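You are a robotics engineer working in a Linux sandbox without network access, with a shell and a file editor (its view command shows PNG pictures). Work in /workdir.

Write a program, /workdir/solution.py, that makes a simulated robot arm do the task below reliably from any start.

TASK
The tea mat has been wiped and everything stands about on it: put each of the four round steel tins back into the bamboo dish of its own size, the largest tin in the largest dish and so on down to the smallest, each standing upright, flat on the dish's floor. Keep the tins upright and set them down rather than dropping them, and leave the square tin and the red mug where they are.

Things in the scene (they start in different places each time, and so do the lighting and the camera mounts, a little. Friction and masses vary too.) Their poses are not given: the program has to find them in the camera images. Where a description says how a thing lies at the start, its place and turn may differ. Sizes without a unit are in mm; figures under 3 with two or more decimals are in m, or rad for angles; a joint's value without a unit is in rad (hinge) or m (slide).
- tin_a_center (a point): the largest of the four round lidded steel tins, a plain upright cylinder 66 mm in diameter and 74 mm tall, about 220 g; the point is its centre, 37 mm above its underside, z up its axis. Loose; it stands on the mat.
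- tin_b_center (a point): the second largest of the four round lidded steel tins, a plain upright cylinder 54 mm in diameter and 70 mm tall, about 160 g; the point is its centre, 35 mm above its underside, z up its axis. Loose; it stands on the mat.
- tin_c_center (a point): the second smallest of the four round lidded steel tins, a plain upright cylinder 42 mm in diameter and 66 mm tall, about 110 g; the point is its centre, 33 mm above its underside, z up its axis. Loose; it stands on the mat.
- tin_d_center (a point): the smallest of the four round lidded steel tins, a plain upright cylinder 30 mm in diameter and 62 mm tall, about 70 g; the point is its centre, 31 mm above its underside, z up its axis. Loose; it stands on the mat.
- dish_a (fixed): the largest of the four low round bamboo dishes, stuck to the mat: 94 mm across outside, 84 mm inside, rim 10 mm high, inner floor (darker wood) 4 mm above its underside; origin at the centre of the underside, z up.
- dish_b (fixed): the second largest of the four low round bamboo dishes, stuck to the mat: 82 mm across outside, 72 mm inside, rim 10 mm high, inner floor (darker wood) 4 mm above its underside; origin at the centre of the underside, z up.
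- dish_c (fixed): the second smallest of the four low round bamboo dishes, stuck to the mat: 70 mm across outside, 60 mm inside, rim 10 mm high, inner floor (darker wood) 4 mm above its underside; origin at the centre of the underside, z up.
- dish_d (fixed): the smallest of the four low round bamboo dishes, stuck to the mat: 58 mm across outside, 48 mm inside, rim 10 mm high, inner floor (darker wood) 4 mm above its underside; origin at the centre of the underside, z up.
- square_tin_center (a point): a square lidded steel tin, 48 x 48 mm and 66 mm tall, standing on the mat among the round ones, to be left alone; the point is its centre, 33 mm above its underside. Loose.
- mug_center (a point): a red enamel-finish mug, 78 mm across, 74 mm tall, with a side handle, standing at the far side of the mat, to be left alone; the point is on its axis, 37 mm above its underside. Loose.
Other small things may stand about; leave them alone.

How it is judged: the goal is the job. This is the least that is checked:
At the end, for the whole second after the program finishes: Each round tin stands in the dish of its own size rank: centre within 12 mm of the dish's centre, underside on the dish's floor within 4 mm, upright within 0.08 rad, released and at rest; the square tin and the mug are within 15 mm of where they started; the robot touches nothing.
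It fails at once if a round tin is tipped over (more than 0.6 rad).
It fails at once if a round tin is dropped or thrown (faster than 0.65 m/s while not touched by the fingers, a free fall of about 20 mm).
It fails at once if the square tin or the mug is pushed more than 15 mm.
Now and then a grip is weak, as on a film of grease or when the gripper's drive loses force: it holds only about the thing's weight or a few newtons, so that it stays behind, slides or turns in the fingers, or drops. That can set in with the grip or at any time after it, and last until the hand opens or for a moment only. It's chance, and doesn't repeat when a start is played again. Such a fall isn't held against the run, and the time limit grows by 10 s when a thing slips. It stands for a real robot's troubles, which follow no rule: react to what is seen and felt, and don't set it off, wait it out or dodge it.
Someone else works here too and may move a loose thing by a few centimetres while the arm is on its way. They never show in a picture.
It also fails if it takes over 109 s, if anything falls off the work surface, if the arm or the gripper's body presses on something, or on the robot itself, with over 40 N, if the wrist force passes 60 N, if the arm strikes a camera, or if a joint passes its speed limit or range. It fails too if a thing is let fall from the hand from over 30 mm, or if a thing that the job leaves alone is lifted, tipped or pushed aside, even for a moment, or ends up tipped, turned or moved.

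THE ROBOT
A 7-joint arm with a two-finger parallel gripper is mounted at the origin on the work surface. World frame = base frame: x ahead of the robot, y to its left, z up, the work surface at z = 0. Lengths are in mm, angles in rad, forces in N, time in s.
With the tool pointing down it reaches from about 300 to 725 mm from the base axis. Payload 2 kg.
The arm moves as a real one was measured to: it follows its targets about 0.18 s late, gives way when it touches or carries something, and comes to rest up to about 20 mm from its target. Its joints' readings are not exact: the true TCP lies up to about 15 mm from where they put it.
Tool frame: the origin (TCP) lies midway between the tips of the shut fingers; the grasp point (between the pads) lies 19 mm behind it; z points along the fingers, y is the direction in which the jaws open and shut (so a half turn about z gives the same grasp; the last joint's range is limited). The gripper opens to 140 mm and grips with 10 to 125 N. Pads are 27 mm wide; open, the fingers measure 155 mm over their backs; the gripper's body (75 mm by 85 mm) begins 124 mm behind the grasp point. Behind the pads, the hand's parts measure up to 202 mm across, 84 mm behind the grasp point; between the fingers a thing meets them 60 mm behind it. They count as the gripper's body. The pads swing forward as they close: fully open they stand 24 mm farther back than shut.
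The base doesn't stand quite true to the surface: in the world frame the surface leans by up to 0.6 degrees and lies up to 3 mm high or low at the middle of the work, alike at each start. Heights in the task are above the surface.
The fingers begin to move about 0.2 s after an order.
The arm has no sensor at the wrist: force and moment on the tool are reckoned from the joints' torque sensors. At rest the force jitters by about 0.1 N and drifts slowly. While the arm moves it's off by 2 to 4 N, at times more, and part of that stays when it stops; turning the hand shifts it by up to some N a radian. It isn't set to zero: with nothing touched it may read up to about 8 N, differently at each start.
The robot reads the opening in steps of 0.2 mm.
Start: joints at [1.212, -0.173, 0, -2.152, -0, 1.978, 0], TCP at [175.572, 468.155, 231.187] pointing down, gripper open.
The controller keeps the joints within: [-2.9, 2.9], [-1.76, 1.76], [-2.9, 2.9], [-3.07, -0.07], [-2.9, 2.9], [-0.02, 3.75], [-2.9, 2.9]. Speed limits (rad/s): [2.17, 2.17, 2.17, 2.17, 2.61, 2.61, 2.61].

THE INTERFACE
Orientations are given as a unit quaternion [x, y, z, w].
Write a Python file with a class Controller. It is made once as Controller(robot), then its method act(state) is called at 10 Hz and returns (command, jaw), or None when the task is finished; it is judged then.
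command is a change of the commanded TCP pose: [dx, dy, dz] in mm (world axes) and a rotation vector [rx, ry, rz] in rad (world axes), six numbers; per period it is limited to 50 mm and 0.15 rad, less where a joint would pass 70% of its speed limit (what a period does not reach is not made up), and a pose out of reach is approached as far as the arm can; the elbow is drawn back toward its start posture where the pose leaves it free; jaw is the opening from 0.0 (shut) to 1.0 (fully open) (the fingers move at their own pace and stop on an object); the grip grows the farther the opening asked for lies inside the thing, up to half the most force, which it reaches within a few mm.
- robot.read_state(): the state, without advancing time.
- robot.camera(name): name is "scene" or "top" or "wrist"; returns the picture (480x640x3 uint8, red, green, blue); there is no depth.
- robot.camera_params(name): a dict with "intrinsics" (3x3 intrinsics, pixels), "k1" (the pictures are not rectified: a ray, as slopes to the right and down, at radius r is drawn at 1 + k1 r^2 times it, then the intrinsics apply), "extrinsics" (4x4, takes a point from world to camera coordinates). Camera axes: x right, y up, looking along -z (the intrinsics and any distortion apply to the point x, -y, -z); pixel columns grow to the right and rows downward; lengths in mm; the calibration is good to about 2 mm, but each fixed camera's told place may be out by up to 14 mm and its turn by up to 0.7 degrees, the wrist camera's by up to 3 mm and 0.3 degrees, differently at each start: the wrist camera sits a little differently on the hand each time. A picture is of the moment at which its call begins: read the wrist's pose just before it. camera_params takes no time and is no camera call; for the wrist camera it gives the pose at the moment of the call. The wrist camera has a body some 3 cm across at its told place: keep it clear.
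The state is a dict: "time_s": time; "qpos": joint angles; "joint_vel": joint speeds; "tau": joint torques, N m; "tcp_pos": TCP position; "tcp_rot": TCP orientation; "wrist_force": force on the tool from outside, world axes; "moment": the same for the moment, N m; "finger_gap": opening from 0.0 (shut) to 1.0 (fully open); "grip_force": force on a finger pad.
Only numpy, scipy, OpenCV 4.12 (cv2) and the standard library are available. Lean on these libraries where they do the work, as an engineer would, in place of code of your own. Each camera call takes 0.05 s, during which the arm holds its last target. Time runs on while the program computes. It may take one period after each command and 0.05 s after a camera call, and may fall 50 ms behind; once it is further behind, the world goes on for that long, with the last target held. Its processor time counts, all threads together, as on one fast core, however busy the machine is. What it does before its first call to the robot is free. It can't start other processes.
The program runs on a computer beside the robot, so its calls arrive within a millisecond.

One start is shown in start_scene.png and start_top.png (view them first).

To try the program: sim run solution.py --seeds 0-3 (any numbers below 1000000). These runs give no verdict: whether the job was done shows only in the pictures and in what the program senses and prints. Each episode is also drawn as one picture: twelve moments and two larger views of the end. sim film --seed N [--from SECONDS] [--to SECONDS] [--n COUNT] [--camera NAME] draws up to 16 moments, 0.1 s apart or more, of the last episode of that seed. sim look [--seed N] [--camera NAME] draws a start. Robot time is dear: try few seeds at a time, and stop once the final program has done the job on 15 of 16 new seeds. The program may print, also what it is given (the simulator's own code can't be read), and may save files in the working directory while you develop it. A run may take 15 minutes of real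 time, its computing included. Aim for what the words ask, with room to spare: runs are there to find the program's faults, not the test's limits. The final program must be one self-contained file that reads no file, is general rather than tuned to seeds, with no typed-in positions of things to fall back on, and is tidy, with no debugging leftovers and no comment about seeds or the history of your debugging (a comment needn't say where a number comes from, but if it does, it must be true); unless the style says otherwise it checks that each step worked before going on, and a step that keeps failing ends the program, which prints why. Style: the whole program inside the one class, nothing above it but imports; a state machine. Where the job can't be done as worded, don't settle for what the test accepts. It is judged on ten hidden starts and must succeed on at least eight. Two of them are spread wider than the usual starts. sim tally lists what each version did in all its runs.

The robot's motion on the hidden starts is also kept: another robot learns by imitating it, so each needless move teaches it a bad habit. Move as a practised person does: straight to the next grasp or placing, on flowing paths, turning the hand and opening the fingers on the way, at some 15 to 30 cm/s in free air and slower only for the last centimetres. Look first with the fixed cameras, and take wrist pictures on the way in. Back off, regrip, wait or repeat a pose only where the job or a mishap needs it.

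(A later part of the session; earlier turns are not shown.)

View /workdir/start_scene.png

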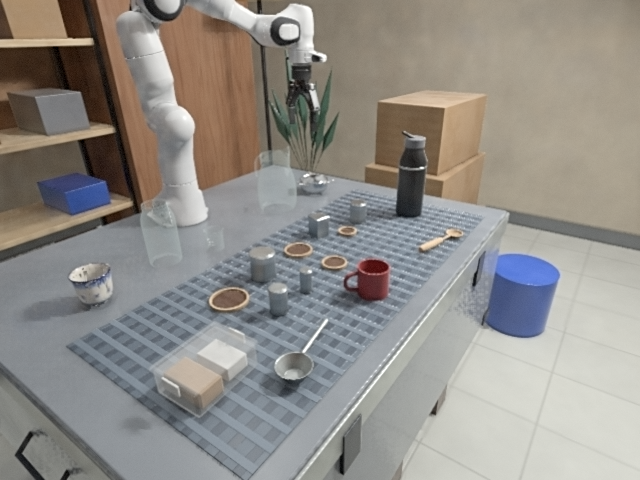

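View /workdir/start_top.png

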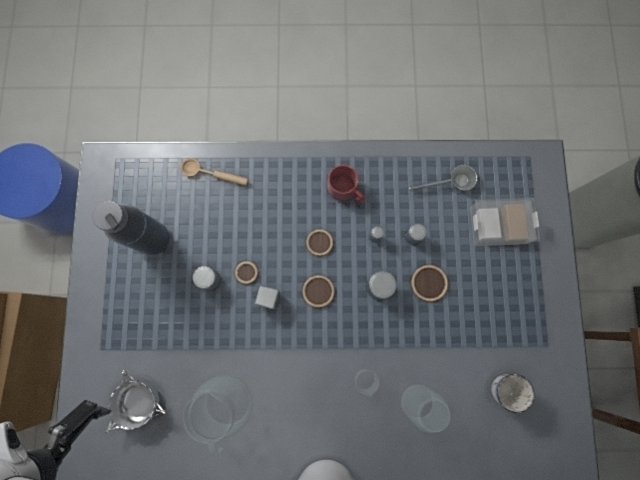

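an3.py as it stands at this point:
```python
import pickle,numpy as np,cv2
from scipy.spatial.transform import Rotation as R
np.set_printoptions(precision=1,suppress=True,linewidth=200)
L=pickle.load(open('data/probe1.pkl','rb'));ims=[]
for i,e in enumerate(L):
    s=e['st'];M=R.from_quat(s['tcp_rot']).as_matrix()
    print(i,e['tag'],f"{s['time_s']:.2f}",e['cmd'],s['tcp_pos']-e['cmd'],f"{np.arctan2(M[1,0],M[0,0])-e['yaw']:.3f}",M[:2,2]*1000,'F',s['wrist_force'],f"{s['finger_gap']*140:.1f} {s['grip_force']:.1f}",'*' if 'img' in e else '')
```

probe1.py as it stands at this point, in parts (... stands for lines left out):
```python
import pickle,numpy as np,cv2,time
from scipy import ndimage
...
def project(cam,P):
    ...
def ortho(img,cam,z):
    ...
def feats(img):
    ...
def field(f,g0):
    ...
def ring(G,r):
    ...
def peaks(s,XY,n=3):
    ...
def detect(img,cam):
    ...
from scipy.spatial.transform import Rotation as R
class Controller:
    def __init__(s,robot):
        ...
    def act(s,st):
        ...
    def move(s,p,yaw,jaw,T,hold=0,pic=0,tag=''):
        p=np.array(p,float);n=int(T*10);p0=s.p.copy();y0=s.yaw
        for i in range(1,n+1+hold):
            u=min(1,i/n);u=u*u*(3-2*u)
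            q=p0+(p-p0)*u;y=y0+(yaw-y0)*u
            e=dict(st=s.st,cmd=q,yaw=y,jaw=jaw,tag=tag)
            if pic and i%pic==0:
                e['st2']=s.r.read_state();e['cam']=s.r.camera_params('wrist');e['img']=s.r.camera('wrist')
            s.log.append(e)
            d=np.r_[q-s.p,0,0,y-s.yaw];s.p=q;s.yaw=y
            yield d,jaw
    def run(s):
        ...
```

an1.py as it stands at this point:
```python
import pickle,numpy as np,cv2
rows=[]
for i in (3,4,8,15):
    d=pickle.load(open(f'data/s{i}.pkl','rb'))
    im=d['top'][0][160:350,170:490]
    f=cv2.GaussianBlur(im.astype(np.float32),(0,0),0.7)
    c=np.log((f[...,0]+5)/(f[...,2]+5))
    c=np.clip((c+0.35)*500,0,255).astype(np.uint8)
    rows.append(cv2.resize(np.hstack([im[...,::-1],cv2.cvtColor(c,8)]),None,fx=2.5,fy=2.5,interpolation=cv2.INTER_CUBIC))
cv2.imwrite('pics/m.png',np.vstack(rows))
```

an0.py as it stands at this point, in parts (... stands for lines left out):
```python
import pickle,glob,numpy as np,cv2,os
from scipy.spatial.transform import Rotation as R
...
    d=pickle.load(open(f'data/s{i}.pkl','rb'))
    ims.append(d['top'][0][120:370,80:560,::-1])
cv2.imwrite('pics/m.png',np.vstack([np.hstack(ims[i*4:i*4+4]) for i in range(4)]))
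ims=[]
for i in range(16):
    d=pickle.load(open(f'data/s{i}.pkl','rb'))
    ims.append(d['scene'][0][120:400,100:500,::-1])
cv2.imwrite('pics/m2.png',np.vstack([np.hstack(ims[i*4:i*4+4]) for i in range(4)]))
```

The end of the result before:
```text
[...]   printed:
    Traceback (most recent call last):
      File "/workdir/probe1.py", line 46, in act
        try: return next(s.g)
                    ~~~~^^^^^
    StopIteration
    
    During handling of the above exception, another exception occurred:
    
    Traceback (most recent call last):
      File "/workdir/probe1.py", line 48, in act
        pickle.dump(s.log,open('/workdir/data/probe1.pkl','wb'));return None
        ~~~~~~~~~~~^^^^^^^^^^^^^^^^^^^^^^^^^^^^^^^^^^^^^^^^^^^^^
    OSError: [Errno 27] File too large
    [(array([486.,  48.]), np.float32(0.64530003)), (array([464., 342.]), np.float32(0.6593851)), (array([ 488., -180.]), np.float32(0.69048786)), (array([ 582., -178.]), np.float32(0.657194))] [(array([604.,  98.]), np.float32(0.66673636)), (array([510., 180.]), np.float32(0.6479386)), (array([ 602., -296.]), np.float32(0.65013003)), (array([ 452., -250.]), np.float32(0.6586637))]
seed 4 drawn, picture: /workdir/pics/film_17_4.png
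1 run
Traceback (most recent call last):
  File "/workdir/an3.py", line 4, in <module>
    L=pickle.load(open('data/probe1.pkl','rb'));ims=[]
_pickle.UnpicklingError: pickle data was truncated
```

```bash
cd /workdir; ls -la data/probe1.pkl; mkdir -p data/p1; sed -i "s|e\['img'\]=s.r.camera('wrist')|e['img']=f'/workdir/data/p1/{len(s.log)}.npy';np.save(e['img'],s.r.camera('wrist'))|" probe1.py; sim run probe1.py --seeds 4; python3 an3.py | head -175
```

View /workdir/pics/film_17_4.png

```text
-rw-r--r-- 1 agent agent 67108864 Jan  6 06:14 data/probe1.pkl
seed 4: ran (42.52 s, 0.07 s of it while the program computed)
  peaks (forces smoothed over 0.04 s; joint_speed as a share of its limit): {'wrist_N': 12.73, 'joint_speed': 0.21}
  printed:
    [(array([486.,  48.]), np.float32(0.64530003)), (array([464., 342.]), np.float32(0.6593851)), (array([ 488., -180.]), np.float32(0.69048786)), (array([ 582., -178.]), np.float32(0.657194))] [(array([604.,  98.]), np.float32(0.66673636)), (array([510., 180.]), np.float32(0.6479386)), (array([ 602., -296.]), np.float32(0.65013003)), (array([ 452., -250.]), np.float32(0.6586637))]
seed 4 drawn, picture: /workdir/pics/film_18_4.png
1 run
0 app 0.00 [177.  466.2 231.1] [-1.7  1.3 -1.9] 0.004 [-1.4 -3.9] F [-4.3 -1.1 -0.9] 140.1 0.0 
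1 app 0.22 [181.2 460.5 231. ] [-5.9  7.  -1.8] 0.017 [-1.4 -3.9] F [-4.2 -1.1 -0.9] 140.1 0.0 
2 app 0.32 [187.9 451.5 230.7] [-12.5  16.   -1.6] 0.036 [-1.5 -3.9] F [-4.5 -0.9 -0.7] 140.1 0.0 
3 app 0.42 [196.9 439.3 230.4] [-20.2  27.   -1.8] 0.059 [-2.2 -5. ] F [-5.  -0.2 -1.2] 117.6 0.0 
4 app 0.52 [207.9 424.5 230. ] [-26.9  38.1  -3.2] 0.080 [-4.5 -8.2] F [-5.2  1.4 -0.6] 111.1 0.0 *
5 app 0.67 [220.6 407.2 229.6] [-28.2  43.6  -5.1] 0.087 [ -9.6 -12.3] F [-3.6  2.3 -1.2] 111.1 0.0 
6 app 0.77 [235.  387.8 229. ] [-34.5  53.5  -5. ] 0.106 [-12.7 -12.3] F [-3.4  1.3 -1.8] 111.1 0.0 
7 app 0.87 [250.6 366.6 228.5] [-40.   61.9  -4.5] 0.123 [-14.9 -11.9] F [-3.4  2.5 -2.4] 111.1 0.0 
8 app 0.97 [267.3 344.  227.9] [-43.2  67.8  -3.9] 0.135 [-15.2 -11.8] F [-3.6  2.4 -0.4] 111.1 0.0 
9 app 1.07 [284.8 320.3 227.2] [-44.9  71.6  -3.3] 0.143 [-14.9 -11.5] F [-2.7  1.9 -0.4] 111.1 0.0 *
10 app 1.22 [303.  295.7 226.6] [-38.8  64.   -2.8] 0.126 [-14.9  -9.5] F [-2.5  1.  -1.4] 111.1 0.0 
11 app 1.32 [321.5 270.7 225.9] [-44.7  70.8  -2.2] 0.140 [-14.6  -7.8] F [-4.   1.6 -1.1] 111.1 0.0 
12 app 1.42 [340.1 245.5 225.3] [-48.7  75.6  -2.1] 0.151 [-13.1  -7.9] F [-3.9  2.   0.4] 111.1 0.0 
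13 app 1.52 [358.6 220.4 224.6] [-49.6  76.8  -2.1] 0.150 [-12.   -8.3] F [-4.8  1.9 -1.2] 111.1 0.0 
14 app 1.62 [376.7 195.9 223.9] [-48.9  75.3  -2.2] 0.146 [-11.9  -7.8] F [-5.   0.3 -1.7] 111.1 0.0 *
15 app 1.77 [394.3 172.2 223.3] [-40.4  61.1  -2.2] 0.119 [-13.7  -4.8] F [-3.  -0.2 -0.4] 111.1 0.0 
16 app 1.87 [411.  149.5 222.7] [-44.9  64.1  -2.3] 0.126 [-15.4  -3.4] F [-3.9  2.5 -1.5] 111.1 0.0 
17 app 1.97 [426.6 128.4 222.1] [-49.1  64.3  -2.6] 0.127 [-17.   -3.2] F [-4.8  3.5 -1.1] 111.1 0.0 
18 app 2.07 [440.9 109.  221.6] [-51.4  60.8  -2.6] 0.121 [-18.3  -0.2] F [-4.6  2.6 -0.8] 111.1 0.0 
19 app 2.17 [453.7  91.7 221.2] [-50.3  55.5  -1.9] 0.111 [-17.2   5.4] F [-4.7  3.   0.1] 111.1 0.0 *
20 app 2.32 [464.7  76.8 220.8] [-40.8  39.7  -1.3] 0.081 [-14.4   8.6] F [-5.3  2.3  0.1] 111.1 0.0 
21 app 2.42 [473.7  64.7 220.4] [-39.4  37.4  -1.4] 0.077 [-13.1   5.9] F [-4.5  2.9 -0.2] 111.1 0.0 
22 app 2.52 [480.4  55.6 220.2] [-35.7  32.8  -1.7] 0.066 [-11.2   1. ] F [-4.2  4.6 -1.2] 111.1 0.0 
23 app 2.62 [484.5  50.  220.1] [-29.5  24.3  -2. ] 0.051 [-9.6 -5.4] F [-3.9  3.8 -0.6] 111.1 0.0 
24 app 2.72 [486.  48. 220.] [-21.9  12.8  -2.5] 0.031 [ -8.9 -12.6] F [-5.   3.8 -0.9] 111.1 0.0 *
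25 app 2.87 [486.  48. 220.] [-12.6  -0.6  -3.4] 0.006 [-10.5 -17.3] F [-3.1  3.  -0.2] 111.1 0.0 
26 app 2.97 [486.  48. 220.] [-9.5 -4.3 -4. ] -0.002 [-12.  -17.6] F [-3.5  3.2 -0.6] 111.1 0.0 
27 app 3.07 [486.  48. 220.] [-8.  -5.5 -4.3] -0.006 [-13.  -17.2] F [-4.   2.5 -0.6] 111.1 0.0 
28 app 3.17 [486.  48. 220.] [-7.6 -5.3 -4.3] -0.007 [-13.2 -17.1] F [-4.4  2.7 -0.3] 111.1 0.0 
29 app 3.27 [486.  48. 220.] [-7.6 -4.7 -4.1] -0.007 [-13.  -17.1] F [-4.   2.4 -0.4] 111.1 0.0 *
30 app 3.42 [486.  48. 220.] [-7.6 -4.3 -3.7] -0.007 [-12.5 -17.2] F [-3.6  2.3 -0.1] 111.1 0.0 
31 down 3.52 [486.   48.  217.6] [-7.7 -4.4 -1.3] -0.007 [-12.4 -17.2] F [-3.3  2.3 -0.2] 111.1 0.0 
32 down 3.62 [486.   48.  211.1] [-7.7 -4.5  5.3] -0.007 [-12.5 -17.2] F [-3.3  2.3 -0.2] 111.1 0.0 
33 down 3.72 [486.   48.  201.2] [-7.7 -4.5 14.9] -0.007 [-13.  -17.2] F [-3.5  2.3 -0. ] 111.1 0.0 *
34 down 3.87 [486.   48.  188.9] [-5.9 -4.6 24.6] -0.008 [-12.5 -17.9] F [-3.7  2.9  0.8] 111.1 0.0 
35 down 3.97 [486.   48.  174.9] [-4.3 -4.5 34.1] -0.008 [-11.6 -18.2] F [-3.6  2.8  1.3] 111.1 0.0 
36 down 4.07 [486.  48. 160.] [-3.1 -4.2 40.4] -0.007 [-10.4 -18. ] F [-3.4  3.   1.1] 111.1 0.0 *
37 down 4.22 [486.   48.  145.1] [-3.2 -4.3 36.6] -0.007 [-12.6 -19.1] F [-2.5  2.1  0.4] 111.1 0.0 
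38 down 4.32 [486.   48.  131.1] [-3.3 -4.4 38.7] -0.007 [-13.9 -19.6] F [-2.6  1.4  0.8] 111.1 0.0 
39 down 4.42 [486.   48.  118.8] [-3.  -4.1 38.4] -0.007 [-12.8 -19. ] F [-3.2  2.8  0.7] 111.1 0.0 *
40 down 4.57 [486.   48.  108.9] [-3.8 -4.2 28.1] -0.006 [-14.3 -19.3] F [-3.7  3.  -0.3] 111.1 0.0 
41 down 4.67 [486.   48.  102.4] [-4.1 -4.3 23.8] -0.006 [-15.5 -19.7] F [-3.3  3.  -0.1] 111.1 0.0 
42 down 4.77 [486.  48. 100.] [-3.9 -4.2 16.4] -0.006 [-15.  -19.3] F [-3.2  2.2  0.3] 111.1 0.0 *
43 down 4.92 [486.  48. 100.] [-4.4 -4.3  4.2] -0.006 [-16.6 -19.9] F [-2.2  3.2 -0.4] 111.1 0.0 
44 down 5.02 [486.  48. 100.] [-4.6 -4.5 -0.2] -0.006 [-18.1 -20.6] F [-2.7  3.4 -0.7] 111.1 0.0 
45 down 5.12 [486.  48. 100.] [-4.4 -4.5 -1.7] -0.006 [-18.5 -20.7] F [-3.1  3.5 -0.7] 111.1 0.0 *
46 down 5.27 [486.  48. 100.] [-4.1 -4.5 -1.7] -0.006 [-17.7 -20.4] F [-3.1  3.4 -0.2] 111.1 0.0 
47 down 5.37 [486.  48. 100.] [-4.  -4.5 -1.7] -0.006 [-17.5 -20.3] F [-3.1  3.5 -0.3] 111.1 0.0 
48 down 5.47 [486.  48. 100.] [-4.  -4.5 -1.7] -0.006 [-17.5 -20.2] F [-3.1  3.5 -0.2] 111.1 0.0 *
49 down2 5.62 [486.   48.   98.6] [-4.  -4.5 -0.2] -0.006 [-17.4 -20.2] F [-3.1  3.5 -0.3] 111.1 0.0 
50 down2 5.72 [486.   48.   94.8] [-4.  -4.5  3.6] -0.006 [-17.3 -20.1] F [-3.1  3.5 -0.3] 111.1 0.0 
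51 down2 5.82 [486.   48.   89.1] [-3.9 -4.4  9.4] -0.006 [-17.  -19.9] F [-3.3  3.4 -0.3] 111.1 0.0 *
52 down2 5.97 [486.   48.   81.9] [-3.6 -4.2 15. ] -0.006 [-15.2 -19. ] F [-3.5  3.2  0. ] 111.1 0.0 
53 down2 6.07 [486.   48.   73.7] [-3.6 -4.1 20.4] -0.006 [-14.2 -18.5] F [-2.9  3.3 -0.4] 111.1 0.0 
54 down2 6.17 [486.  48.  65.] [-3.5 -4.  24.2] -0.006 [-13. -18.] F [-2.8  2.7 -0.5] 111.1 0.0 *
55 down2 6.32 [486.   48.   56.3] [-4.  -4.  22.1] -0.006 [-13.7 -18. ] F [-3.5  1.6  1.1] 111.1 0.0 
56 down2 6.42 [486.   48.   48.1] [-4.1 -4.  23.3] -0.006 [-14.4 -18.3] F [-3.3  1.   1.4] 111.1 0.0 
57 down2 6.52 [486.   48.   40.9] [-3.9 -3.9 23.1] -0.005 [-13.8 -17.9] F [-3.5  1.9  1.2] 111.1 0.0 *
58 down2 6.67 [486.   48.   35.2] [-4.2 -3.9 17. ] -0.005 [-14.8 -18.1] F [-3.   1.6  0.5] 111.1 0.0 
59 down2 6.77 [486.   48.   31.4] [-4.3 -4.  14.4] -0.005 [-15.6 -18.4] F [-2.   1.8  0.6] 111.1 0.0 
60 down2 6.87 [486.  48.  30.] [-4.1 -3.9 10. ] -0.005 [-15.4 -18.3] F [-1.9  1.9  0.2] 111.1 0.0 *
61 down2 7.02 [486.  48.  30.] [-4.2 -4.   2.8] -0.005 [-16.4 -18.6] F [-2.5  1.7  0.1] 111.1 0.0 
62 down2 7.12 [486.  48.  30.] [-4.2 -4.1  0.1] -0.005 [-17.3 -18.9] F [-2.3  1.7  0.3] 111.1 0.0 
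63 down2 7.22 [486.  48.  30.] [-4.2 -4.  -1. ] -0.005 [-17.6 -18.9] F [-2.   1.7  0.3] 111.1 0.0 *
64 down2 7.37 [486.  48.  30.] [-4.  -4.  -1.1] -0.005 [-17.3 -18.5] F [-1.8  1.9  0.5] 111.1 0.0 
65 down2 7.47 [486.  48.  30.] [-4.  -3.9 -1.1] -0.005 [-17.2 -18.3] F [-1.9  1.8  0.4] 111.1 0.0 
66 down2 7.57 [486.  48.  30.] [-4.  -3.9 -1.1] -0.005 [-17.2 -18. ] F [-2.   1.9  0.4] 111.1 0.0 *
67 close 7.72 [486.  48.  30.] [-4.  -3.8 -1.1] -0.005 [-17.2 -17.6] F [-2.   1.8  0.1] 111.1 0.0 
68 close 7.82 [486.  48.  30.] [-4.  -3.7 -1.1] -0.005 [-17.2 -17.4] F [-1.8  1.8  0.1] 111.1 0.0 
69 close 7.92 [486.  48.  30.] [-4.  -3.7 -1.1] -0.005 [-17.3 -17.2] F [-1.8  1.9  0. ] 111.1 0.0 
70 close 8.02 [486.  48.  30.] [-4.  -3.6 -1.1] -0.005 [-17.2 -16.9] F [-1.7  2.  -0.2] 88.6 0.0 
71 close 8.12 [486.  48.  30.] [-3.3 -4.  -1. ] -0.006 [-15.6 -16. ] F [-11.3   3.6  30.8] 64.3 38.6 *
72 close 8.27 [486.  48.  30.] [-2.8 -3.3 -0.6] -0.005 [-13.9 -15.2] F [-1.8  2.8  1.7] 63.6 63.6 
73 close 8.37 [486.  48.  30.] [-2.8 -3.3 -0.6] -0.005 [-13.9 -15. ] F [-2.   3.1  2.1] 63.6 63.6 
74 close 8.47 [486.  48.  30.] [-2.9 -3.3 -0.6] -0.005 [-14.  -14.9] F [-2.2  3.1  2.6] 63.6 63.6 
75 close 8.57 [486.  48.  30.] [-2.9 -3.3 -0.6] -0.006 [-14.  -14.7] F [-2.2  3.   2.9] 63.6 63.5 
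76 close 8.67 [486.  48.  30.] [-2.9 -3.3 -0.6] -0.006 [-14.  -14.5] F [-2.2  2.9  3.2] 63.6 63.5 *
77 close 8.82 [486.  48.  30.] [-2.9 -3.3 -0.6] -0.006 [-14.  -14.2] F [-2.3  2.8  3.2] 63.6 63.6 
78 close 8.92 [486.  48.  30.] [-2.9 -3.3 -0.6] -0.006 [-14.  -14.1] F [-2.2  2.8  3.3] 63.6 63.6 
79 close 9.02 [486.  48.  30.] [-2.8 -3.3 -0.6] -0.006 [-14.  -13.9] F [-2.3  2.7  3.3] 63.6 63.6 
80 close 9.12 [486.  48.  30.] [-2.8 -3.3 -0.6] -0.006 [-14.1 -13.8] F [-2.2  2.6  3.3] 63.6 63.6 
81 close 9.22 [486.  48.  30.] [-2.8 -3.3 -0.6] -0.006 [-14.1 -13.6] F [-2.2  2.7  3.4] 63.6 63.6 *
82 lift 9.37 [486.   48.   32.8] [-2.8 -3.3 -3.4] -0.006 [-14.1 -13.4] F [-2.3  2.6  3.4] 63.6 63.6 
83 lift 9.47 [486.   48.   40.4] [ -2.8  -3.3 -11. ] -0.007 [-14.1 -13.3] F [-2.2  2.5  3. ] 63.6 63.6 
84 lift 9.57 [486.   48.   51.6] [ -2.8  -3.3 -22.1] -0.007 [-14.  -13.1] F [-2.   2.4  0.8] 63.6 63.8 
85 lift 9.67 [486.   48.   65.2] [ -2.7  -3.3 -35.5] -0.007 [-13.7 -12.9] F [-1.5  2.8 -3.5] 63.6 63.5 *
86 lift 9.82 [486.  48.  80.] [ -1.3  -2.5 -47.7] -0.006 [ -8.7 -11.9] F [-1.1  2.1 -5.4] 63.6 63.4 
87 lift 9.92 [486.   48.   94.8] [ -0.9  -2.  -56.8] -0.005 [ -8.4 -11.2] F [-2.7  2.7 -5.6] 63.6 63.4 
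88 lift 10.02 [486.   48.  108.4] [ -0.5  -1.6 -59.7] -0.005 [-10.2 -10.4] F [-3.2  2.7 -6.4] 63.6 63.4 
89 lift 10.12 [486.   48.  119.6] [  0.5  -1.2 -56.1] -0.006 [-9.9 -9.1] F [-3.5  2.4 -5.5] 63.6 63.4 *
90 lift 10.27 [486.   48.  127.2] [  2.   -0.7 -40. ] -0.006 [-5.3 -6.6] F [-4.   2.4 -3.6] 63.6 63.4 
91 lift 10.37 [486.  48. 130.] [  1.9  -0.5 -31.1] -0.006 [-2.5 -5.3] F [-4.1  2.2 -3.7] 63.6 63.4 
92 lift 10.47 [486.  48. 130.] [  1.2  -0.4 -22.2] -0.006 [-2.6 -4.7] F [-4.2  2.  -2.7] 63.6 63.4 
93 lift 10.57 [486.  48. 130.] [  0.9  -0.3 -16. ] -0.006 [-1.9 -4.2] F [-3.8  3.  -3.4] 63.6 63.4 *
94 lift 10.72 [486.  48. 130.] [  0.8  -0.3 -12.6] -0.006 [-0.8 -4. ] F [-4.1  2.9 -4.1] 63.6 63.4 
95 lift 10.82 [486.  48. 130.] [  0.5  -0.3 -12.7] -0.006 [-1.6 -4.1] F [-3.9  2.9 -4.4] 63.6 63.4 
96 lift 10.92 [486.  48. 130.] [  0.3  -0.4 -12.7] -0.006 [-2.  -4.3] F [-4.   3.1 -4.2] 63.6 63.4 
97 lift 11.02 [486.  48. 130.] [  0.3  -0.4 -12.7] -0.006 [-2.1 -4.3] F [-3.9  3.1 -4.3] 63.6 63.4 *
98 carry 11.17 [486.9  48.4 130. ] [ -0.6  -0.8 -12.7] -0.006 [-2.1 -4.5] F [-4.   3.1 -4.1] 63.6 63.4 
99 carry 11.27 [489.3  49.4 130. ] [ -3.   -1.8 -12.7] -0.006 [-2.1 -4.5] F [-3.9  3.2 -4.2] 63.6 63.4 
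100 carry 11.37 [493.2  51.  130. ] [ -6.9  -3.4 -12.7] -0.006 [-2.  -4.6] F [-4.1  3.2 -4. ] 63.6 63.4 
101 carry 11.47 [498.3  53.2 130. ] [-11.9  -5.3 -12.6] -0.006 [-1.8 -4.7] F [-4.2  3.  -4. ] 63.6 63.4 *
102 carry 11.62 [504.4  55.8 130. ] [-16.2  -6.7 -11. ] -0.003 [ 1.6 -4.6] F [-4.4  2.9 -4.4] 63.6 63.4 
103 carry 11.72 [511.5  58.8 130. ] [-21.   -8.6  -9.6] -0.002 [ 3.7 -4.6] F [-3.9  2.7 -4.3] 63.6 63.3 
104 carry 11.82 [519.2  62.1 130. ] [-24.9 -10.3  -8.6] 0.001 [ 5.5 -4.9] F [-3.9  2.6 -4. ] 63.6 63.3 
105 carry 11.92 [527.5  65.6 130. ] [-27.6 -11.8  -8.1] 0.004 [ 6.8 -5.5] F [-3.8  2.4 -3.7] 63.6 63.3 *
106 carry 12.07 [536.2  69.3 130. ] [-26.  -12.   -8.1] 0.009 [ 7.5 -6.5] F [-3.5  2.6 -4. ] 63.6 63.3 
107 carry 12.17 [545.  73. 130.] [-28.6 -13.7  -8.7] 0.012 [ 7.  -7.1] F [-3.8  3.2 -4.2] 63.6 63.3 
108 carry 12.27 [553.8  76.7 130. ] [-30.4 -15.   -8.8] 0.013 [ 6.7 -7.6] F [-3.8  2.9 -4.5] 63.6 63.3 
109 carry 12.37 [562.5  80.4 130. ] [-30.9 -15.6  -8.7] 0.014 [ 7.1 -8. ] F [-3.5  3.1 -2.8] 63.6 63.3 *
110 carry 12.52 [570.8  83.9 130. ] [-26.5 -14.3  -8.5] 0.014 [ 7.6 -8.1] F [-3.   3.4 -4. ] 63.6 63.3 
111 carry 12.62 [578.5  87.2 130. ] [-27.2 -14.9  -9. ] 0.014 [ 7.  -8.2] F [-4.3  3.2 -3.7] 63.6 63.3 
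112 carry 12.72 [585.6  90.2 130. ] [-27.1 -15.2  -9.1] 0.014 [ 6.4 -8.1] F [-4.6  2.4 -3.3] 63.6 63.3 
113 carry 12.82 [591.7  92.8 130. ] [-25.5 -14.8  -9. ] 0.013 [ 6.4 -7.8] F [-4.   2.  -3.6] 63.6 63.3 *
114 carry 12.97 [596.8  95.  130. ] [-19.5 -12.6  -9. ] 0.013 [ 6.5 -7.3] F [-4.5  2.  -3.3] 63.6 63.3 
115 carry 13.07 [600.7  96.6 130. ] [-17.8 -12.   -9.5] 0.013 [ 5.9 -7.2] F [-5.   2.5 -3.5] 63.6 63.3 
116 carry 13.17 [603.1  97.6 130. ] [-15.2 -10.9  -9.8] 0.013 [ 5.3 -7.1] F [-4.6  2.7 -2.8] 63.6 63.3 
117 carry 13.27 [604.  98. 130.] [-11.2  -9.2  -9.8] 0.013 [ 5.1 -7. ] F [-3.8  3.  -2.3] 63.6 63.3 *
118 carry 13.42 [604.  98. 130.] [ -5.6  -6.8 -10. ] 0.013 [ 5.  -6.9] F [-3.8  3.5 -2.6] 63.6 63.3 
119 carry 13.52 [604.  98. 130.] [ -3.6  -6.1 -10.3] 0.013 [ 4.6 -6.9] F [-3.9  3.1 -3.1] 63.6 63.3 
120 carry 13.62 [604.  98. 130.] [ -2.7  -5.9 -10.6] 0.013 [ 4.2 -7. ] F [-3.9  3.1 -3. ] 63.6 63.3 
121 carry 13.72 [604.  98. 130.] [ -2.4  -5.8 -10.6] 0.013 [ 3.8 -7. ] F [-4.   3.5 -3. ] 63.6 63.3 *
122 carry 13.87 [604.  98. 130.] [ -2.4  -5.8 -10.5] 0.013 [ 3.7 -7.1] F [-3.9  3.4 -3.2] 63.6 63.3 
123 carry 13.97 [604.  98. 130.] [ -2.4  -5.8 -10.4] 0.013 [ 3.7 -7.1] F [-3.8  3.5 -3.1] 63.6 63.3 
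124 lower 14.07 [604.   98.  128.4] [-2.4 -5.8 -8.9] 0.013 [ 3.6 -7.1] F [-3.8  3.4 -3.1] 63.6 63.3 
125 lower 14.17 [604.   98.  124.1] [-2.4 -5.8 -4.5] 0.013 [ 3.6 -7.1] F [-3.8  3.4 -3.1] 63.6 63.3 
126 lower 14.27 [604.   98.  117.5] [-2.5 -5.8  1.9] 0.013 [ 3.3 -7.1] F [-3.7  3.7 -3. ] 63.6 63.3 *
127 lower 14.42 [604.   98.  109.3] [-3.2 -5.9  7.9] 0.013 [-0.2 -7.7] F [-2.9  3.9 -2.8] 63.6 63.3 
128 lower 14.52 [604.   98.   99.9] [-4.3 -6.1 14.3] 0.013 [-5.1 -8.4] F [-2.7  4.1 -1.9] 63.6 63.3 
129 lower 14.62 [604.  98.  90.] [-6.1 -6.4 19.2] 0.013 [-13.1  -9.6] F [-2.5  3.5 -1.4] 63.6 63.3 *
130 lower 14.77 [604.   98.   80.1] [-6.9 -6.4 18.5] 0.013 [-21.5 -10.8] F [-3.   2.6 -2.3] 63.6 63.3 
131 lower 14.87 [604.   98.   70.7] [-6.2 -6.3 20.2] 0.013 [-22.7 -10.9] F [-2.9  2.8 -2.2] 63.6 63.3 
132 lower 14.97 [604.   98.   62.5] [-5.7 -6.1 19.8] 0.013 [-22.4 -10.6] F [-2.1  1.4 -2.8] 63.6 63.3 *
133 lower 15.12 [604.   98.   55.9] [-6.  -6.1 12.3] 0.013 [-23.7 -10.6] F [-2.6  0.9 -3.2] 63.6 63.3 
134 lower 15.22 [604.   98.   51.6] [-6.3 -6.   9.2] 0.013 [-24.8 -10.6] F [-2.9  1.9 -3.2] 63.6 63.3 
135 lower 15.32 [604.  98.  50.] [-6.1 -6.   4.2] 0.013 [-24.4 -10.4] F [-2.8  2.1 -3.4] 63.6 63.3 *
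136 lower 15.47 [604.  98.  50.] [-6.3 -5.9 -3.7] 0.013 [-24.9 -10.3] F [-3.5  2.8 -2.6] 63.6 63.3 
137 lower 15.57 [604.  98.  50.] [-6.3 -5.9 -6.6] 0.013 [-25.6 -10.4] F [-3.   2.  -2.9] 63.6 63.3 
138 lower 15.67 [604.  98.  50.] [-6.2 -5.9 -7.6] 0.013 [-25.6 -10.3] F [-3.   2.2 -2.5] 63.6 63.3 *
139 lower 15.82 [604.  98.  50.] [-5.9 -5.8 -7.5] 0.013 [-24.9 -10.2] F [-3.3  2.2 -2.1] 63.6 63.3 
140 lower 15.92 [604.  98.  50.] [-5.9 -5.8 -7.5] 0.013 [-24.8 -10.2] F [-3.2  2.2 -2.2] 63.6 63.3 
141 lower 16.02 [604.  98.  50.] [-5.9 -5.8 -7.5] 0.013 [-24.7 -10.2] F [-3.3  2.2 -2.2] 63.6 63.3 *
142 touch 16.17 [604.  98.  48.] [-5.9 -5.8 -5.5] 0.013 [-24.7 -10.2] F [-3.4  2.2 -2.1] 63.6 63.3 
143 touch 16.27 [604.  98.  46.] [-5.9 -5.8 -3.5] 0.013 [-24.7 -10.2] F [-3.5  2.1 -2.3] 63.6 63.3 
144 touch 16.37 [604.  98.  44.] [-5.8 -5.7 -1.6] 0.013 [-24.4 -10.1] F [-3.4  2.  -2.1] 63.6 63.3 
145 touch 16.47 [604.  98.  42.] [-5.7 -5.7 -0.1] 0.013 [-23.7 -10. ] F [-3.4  2.2 -1.5] 63.6 63.3 
146 touch 16.57 [604.  98.  40.] [-5.7 -5.7  0.4] 0.014 [-23.4  -9.9] F [-3.1  2.9 -2. ] 63.6 63.3 
147 touch 16.67 [604.  98.  38.] [-5.9 -5.7  0.2] 0.014 [-23.5  -9.9] F [-2.9  2.9 -1.9] 63.6 63.3 
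148 touch 16.77 [604.  98.  36.] [-6.  -5.7 -0.1] 0.014 [-23.8  -9.9] F [-2.9  2.7 -2.2] 63.6 63.3 
149 touch 16.87 [604.  98.  34.] [-5.4 -5.5  1.8] 0.013 [-22.   -9.6] F [-3.5  2.3 -1.1] 63.6 63.5 
150 touch 16.97 [604.  98.  32.] [-5.1 -5.4  3.7] 0.013 [-21.1  -9.5] F [-4.5  2.1  1. ] 63.6 63.5 
151 touch 17.07 [604.  98.  30.] [-4.8 -5.3  5.6] 0.013 [-20.1  -9.3] F [-4.8  2.3  2.1] 63.6 63.4 
152 touch 17.17 [604.  98.  28.] [-4.5 -5.3  7.6] 0.013 [-19.   -9.1] F [-5.4  2.2  3.4] 63.6 63.6 
153 touch 17.27 [604.  98.  26.] [-4.2 -5.2  9.5] 0.012 [-17.9  -8.9] F [-5.6  1.9  4.3] 63.6 63.7 
154 touch 17.37 [604.  98.  24.] [-4.  -5.2 11.5] 0.012 [-16.8  -8.7] F [-5.8  2.2  5.5] 63.6 63.8 
155 touch 17.47 [604.  98.  22.] [-3.7 -5.1 13.4] 0.012 [-15.8  -8.6] F [-5.8  2.   6.7] 63.6 63.9 
156 wait 17.57 [604.  98.  22.] [-3.4 -5.  13.4] 0.012 [-14.8  -8.4] F [-6.   2.3  7.9] 63.6 64.0 
157 wait 17.67 [604.  98.  22.] [-3.2 -5.  13.3] 0.011 [-13.9  -8.2] F [-6.   2.4  8.7] 63.6 64.1 
158 wait 17.77 [604.  98.  22.] [-3.  -4.9 13.3] 0.011 [-13.4  -8.2] F [-6.   2.4  8.6] 63.6 64.1 
159 wait 17.87 [604.  98.  22.] [-3.  -4.9 13.3] 0.011 [-13.3  -8.2] F [-6.   2.4  8.6] 63.6 64.1 
160 wait 17.97 [604.  98.  22.] [-3.  -4.9 13.3] 0.011 [-13.3  -8.2] F [-6.   2.4  8.7] 63.6 64.1 *
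161 open 18.12 [604.  98.  22.] [-3.  -4.9 13.3] 0.011 [-13.3  -8.2] F [-5.9  2.4  8.6] 63.6 64.1 
162 open 18.22 [604.  98.  22.] [-3.  -4.9 13.3] 0.011 [-13.3  -8.1] F [-5.9  2.3  8.7] 63.6 64.1 
163 open 18.32 [604.  98.  22.] [-3.  -4.9 13.3] 0.011 [-13.3  -8.2] F [-6.   2.4  8.7] 63.6 64.1 
164 open 18.42 [604.  98.  22.] [-3.1 -4.9  9.2] 0.011 [-12.6  -7.9] F [-3.   2.3  1. ] 86.0 0.0 
165 open 18.52 [604.  98.  22.] [-3.9 -4.9  2.8] 0.011 [-15.3  -8.3] F [-3.5  2.1 -0. ] 109.8 0.0 
166 open 18.62 [604.  98.  22.] [-4.4 -5.  -1.5] 0.011 [-17.6  -8.5] F [-3.6  1.9 -0.6] 111.1 0.0 *
167 open 18.77 [604.  98.  22.] [-4.6 -5.  -2.9] 0.011 [-18.3  -8.6] F [-4.   2.1  0.4] 111.1 0.0 
168 open 18.87 [604.  98.  22.] [-4.4 -5.  -2.8] 0.011 [-17.8  -8.5] F [-4.   2.1  0. ] 111.1 0.0 
169 open 18.97 [604.  98.  22.] [-4.3 -5.  -2.8] 0.011 [-17.7  -8.5] F [-4.1  2.1  0. ] 111.1 0.0 
170 open 19.07 [604.  98.  22.] [-4.3 -4.9 -2.8] 0.011 [-17.6  -8.5] F [-4.   2.1  0. ] 111.1 0.0 
171 open 19.17 [604.  98.  22.] [-4.3 -5.  -2.8] 0.011 [-17.6  -8.5] F [-4.1  2.1  0. ] 111.1 0.0 
172 open 19.27 [604.  98.  22.] [-4.3 -5.  -2.8] 0.011 [-17.6  -8.5] F [-4.1  2.   0. ] 111.1 0.0 *
173 up 19.42 [604.  98.  25.] [-4.3 -5.  -5.8] 0.011 [-17.6  -8.5] F [-4.1  2.1 -0. ] 111.1 0.0 
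174 up 19.52 [604.   98.   33.2] [ -4.3  -4.9 -14. ] 0.011 [-17.6  -8.5] F [-4.   2.1 -0. ] 111.1 0.0 
Traceback (most recent call last):
  File "/workdir/an3.py", line 7, in <module>
    print(i,e['tag'],f"{s['time_s']:.2f}",e['cmd'],s['tcp_pos']-e['cmd'],f"{np.arctan2(M[1,0],M[0,0])-e['yaw']:.3f}",M[:2,2]*1000,'F',s['wrist_force'],f"{s['finger_gap']*140:.1f} {s['grip_force']:.1f}",'*' if 'img' in e else '')
    ~~~~~^^^^^^^^^^^^^^^^^^^^^^^^^^^^^^^^^^^^^^^^^^^^^^^^^^^^^^^^^^^^^^^^^^^^^^^^^^^^^^^^^^^^^^^^^^^^^^^^^^^^^^^^^^^^^^^^^^^^^^^^^^^^^^^^^^^^^^^^^^^^^^^^^^^^^^^^^^^^^^^^^^^^^^^^^^^^^^^^^^^^^^^^^^^^^^^^^^^^^^^^^^^^^^^^^^^^^^^^^^^
BrokenPipeError: [Errno 32] Broken pipe
```

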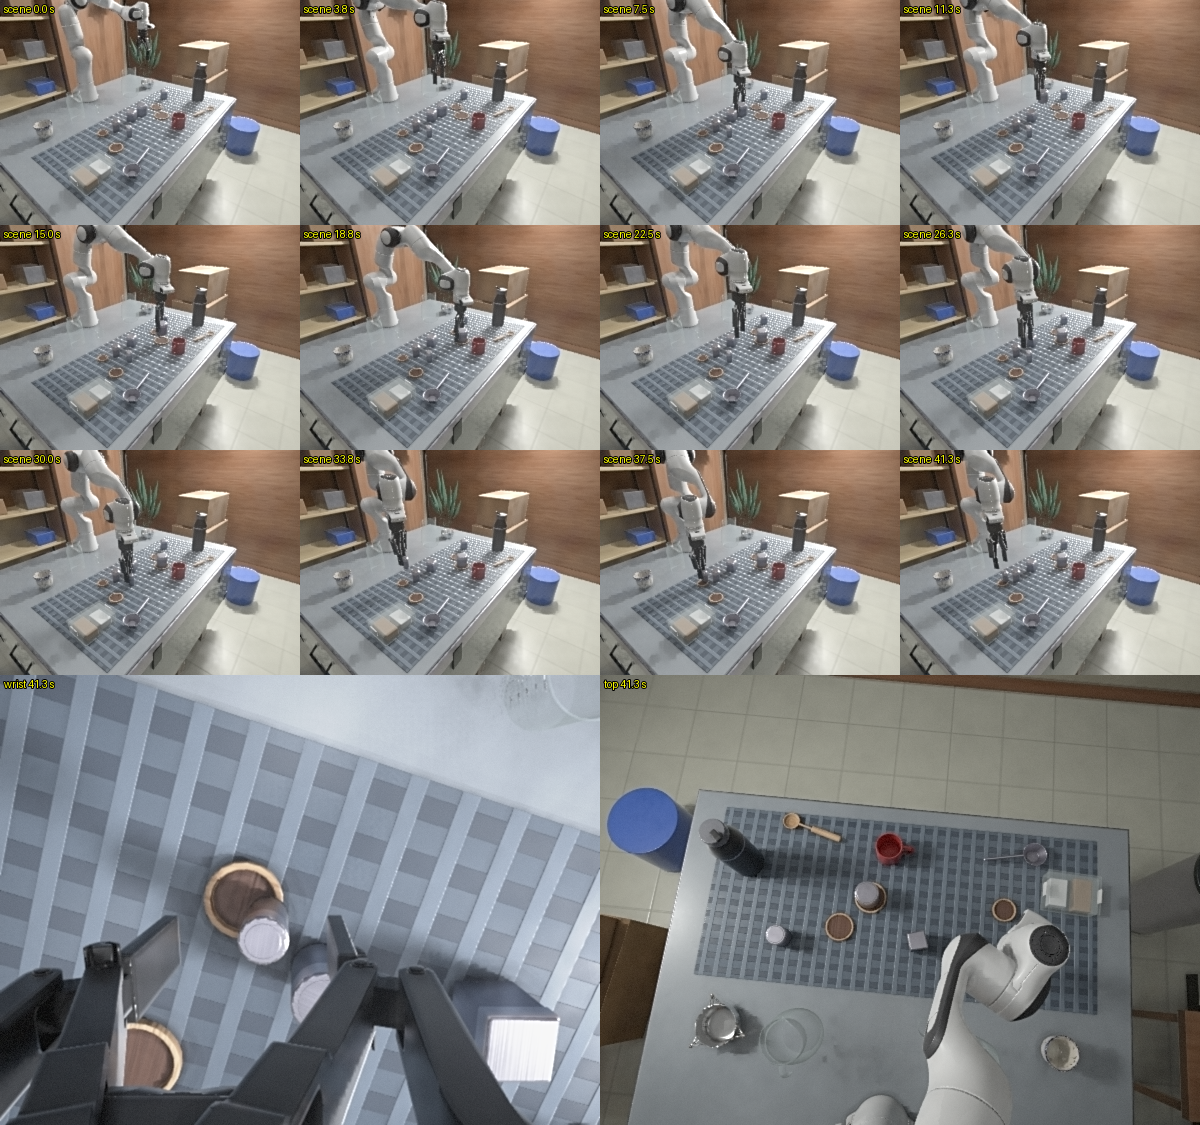

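```bash
cd /workdir; cat > an4.py <<'E'
import pickle,numpy as np,cv2
L=pickle.load(open('data/probe1.pkl','rb'))
idx=[i for i,e in enumerate(L) if 'img' in e]
print([(i,L[i]['tag']) for i in idx])
def mont(ids,name):
    ims=[]
    for i in ids:
        j=min(idx,key=lambda k:abs(k-i));im=np.load(L[j]['img'])[...,::-1].copy()
        cv2.putText(im,f"{j} {L[j]['tag']} z={L[j]['st']['tcp_pos'][2]:.0f}",(5,20),0,.7,(0,255,255),2);ims.append(im)
    cv2.imwrite(name,np.vstack([np.hstack(ims[k:k+3]) for k in range(0,len(ims),3)]))
mont([19,29,48,66,81,109,121,141,172],'pics/m.png')
mont([i+183 for i in [19,29,48,66,81,109,121,141,172]],'pics/m2.png')
E
python3 an4.py
```

View /workdir/pics/m.png

View /workdir/pics/m2.png

```text
[(4, 'app'), (9, 'app'), (14, 'app'), (19, 'app'), (24, 'app'), (29, 'app'), (33, 'down'), (36, 'down'), (39, 'down'), (42, 'down'), (45, 'down'), (48, 'down'), (51, 'down2'), (54, 'down2'), (57, 'down2'), (60, 'down2'), (63, 'down2'), (66, 'down2'), (71, 'close'), (76, 'close'), (81, 'close'), (85, 'lift'), (89, 'lift'), (93, 'lift'), (97, 'lift'), (101, 'carry'), (105, 'carry'), (109, 'carry'), (113, 'carry'), (117, 'carry'), (121, 'carry'), (126, 'lower'), (129, 'lower'), (132, 'lower'), (135, 'lower'), (138, 'lower'), (141, 'lower'), (160, 'wait'), (166, 'open'), (172, 'open'), (175, 'up'), (178, 'up'), (181, 'up'), (187, 'app'), (192, 'app'), (197, 'app'), (202, 'app'), (207, 'app'), (212, 'app'), (216, 'down'), (219, 'down'), (222, 'down'), (225, 'down'), (228, 'down'), (231, 'down'), (234, 'down2'), (237, 'down2'), (240, 'down2'), (243, 'down2'), (246, 'down2'), (249, 'down2'), (254, 'close'), (259, 'close'), (264, 'close'), (268, 'lift'), (272, 'lift'), (276, 'lift'), (280, 'lift'), (284, 'carry'), (288, 'carry'), (292, 'carry'), (296, 'carry'), (300, 'carry'), (304, 'carry'), (309, 'lower'), (312, 'lower'), (315, 'lower'), (318, 'lower'), (321, 'lower'), (324, 'lower'), (345, 'wait'), (351, 'open'), (357, 'open'), (360, 'up'), (363,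 'up'), (366, 'up')]
```

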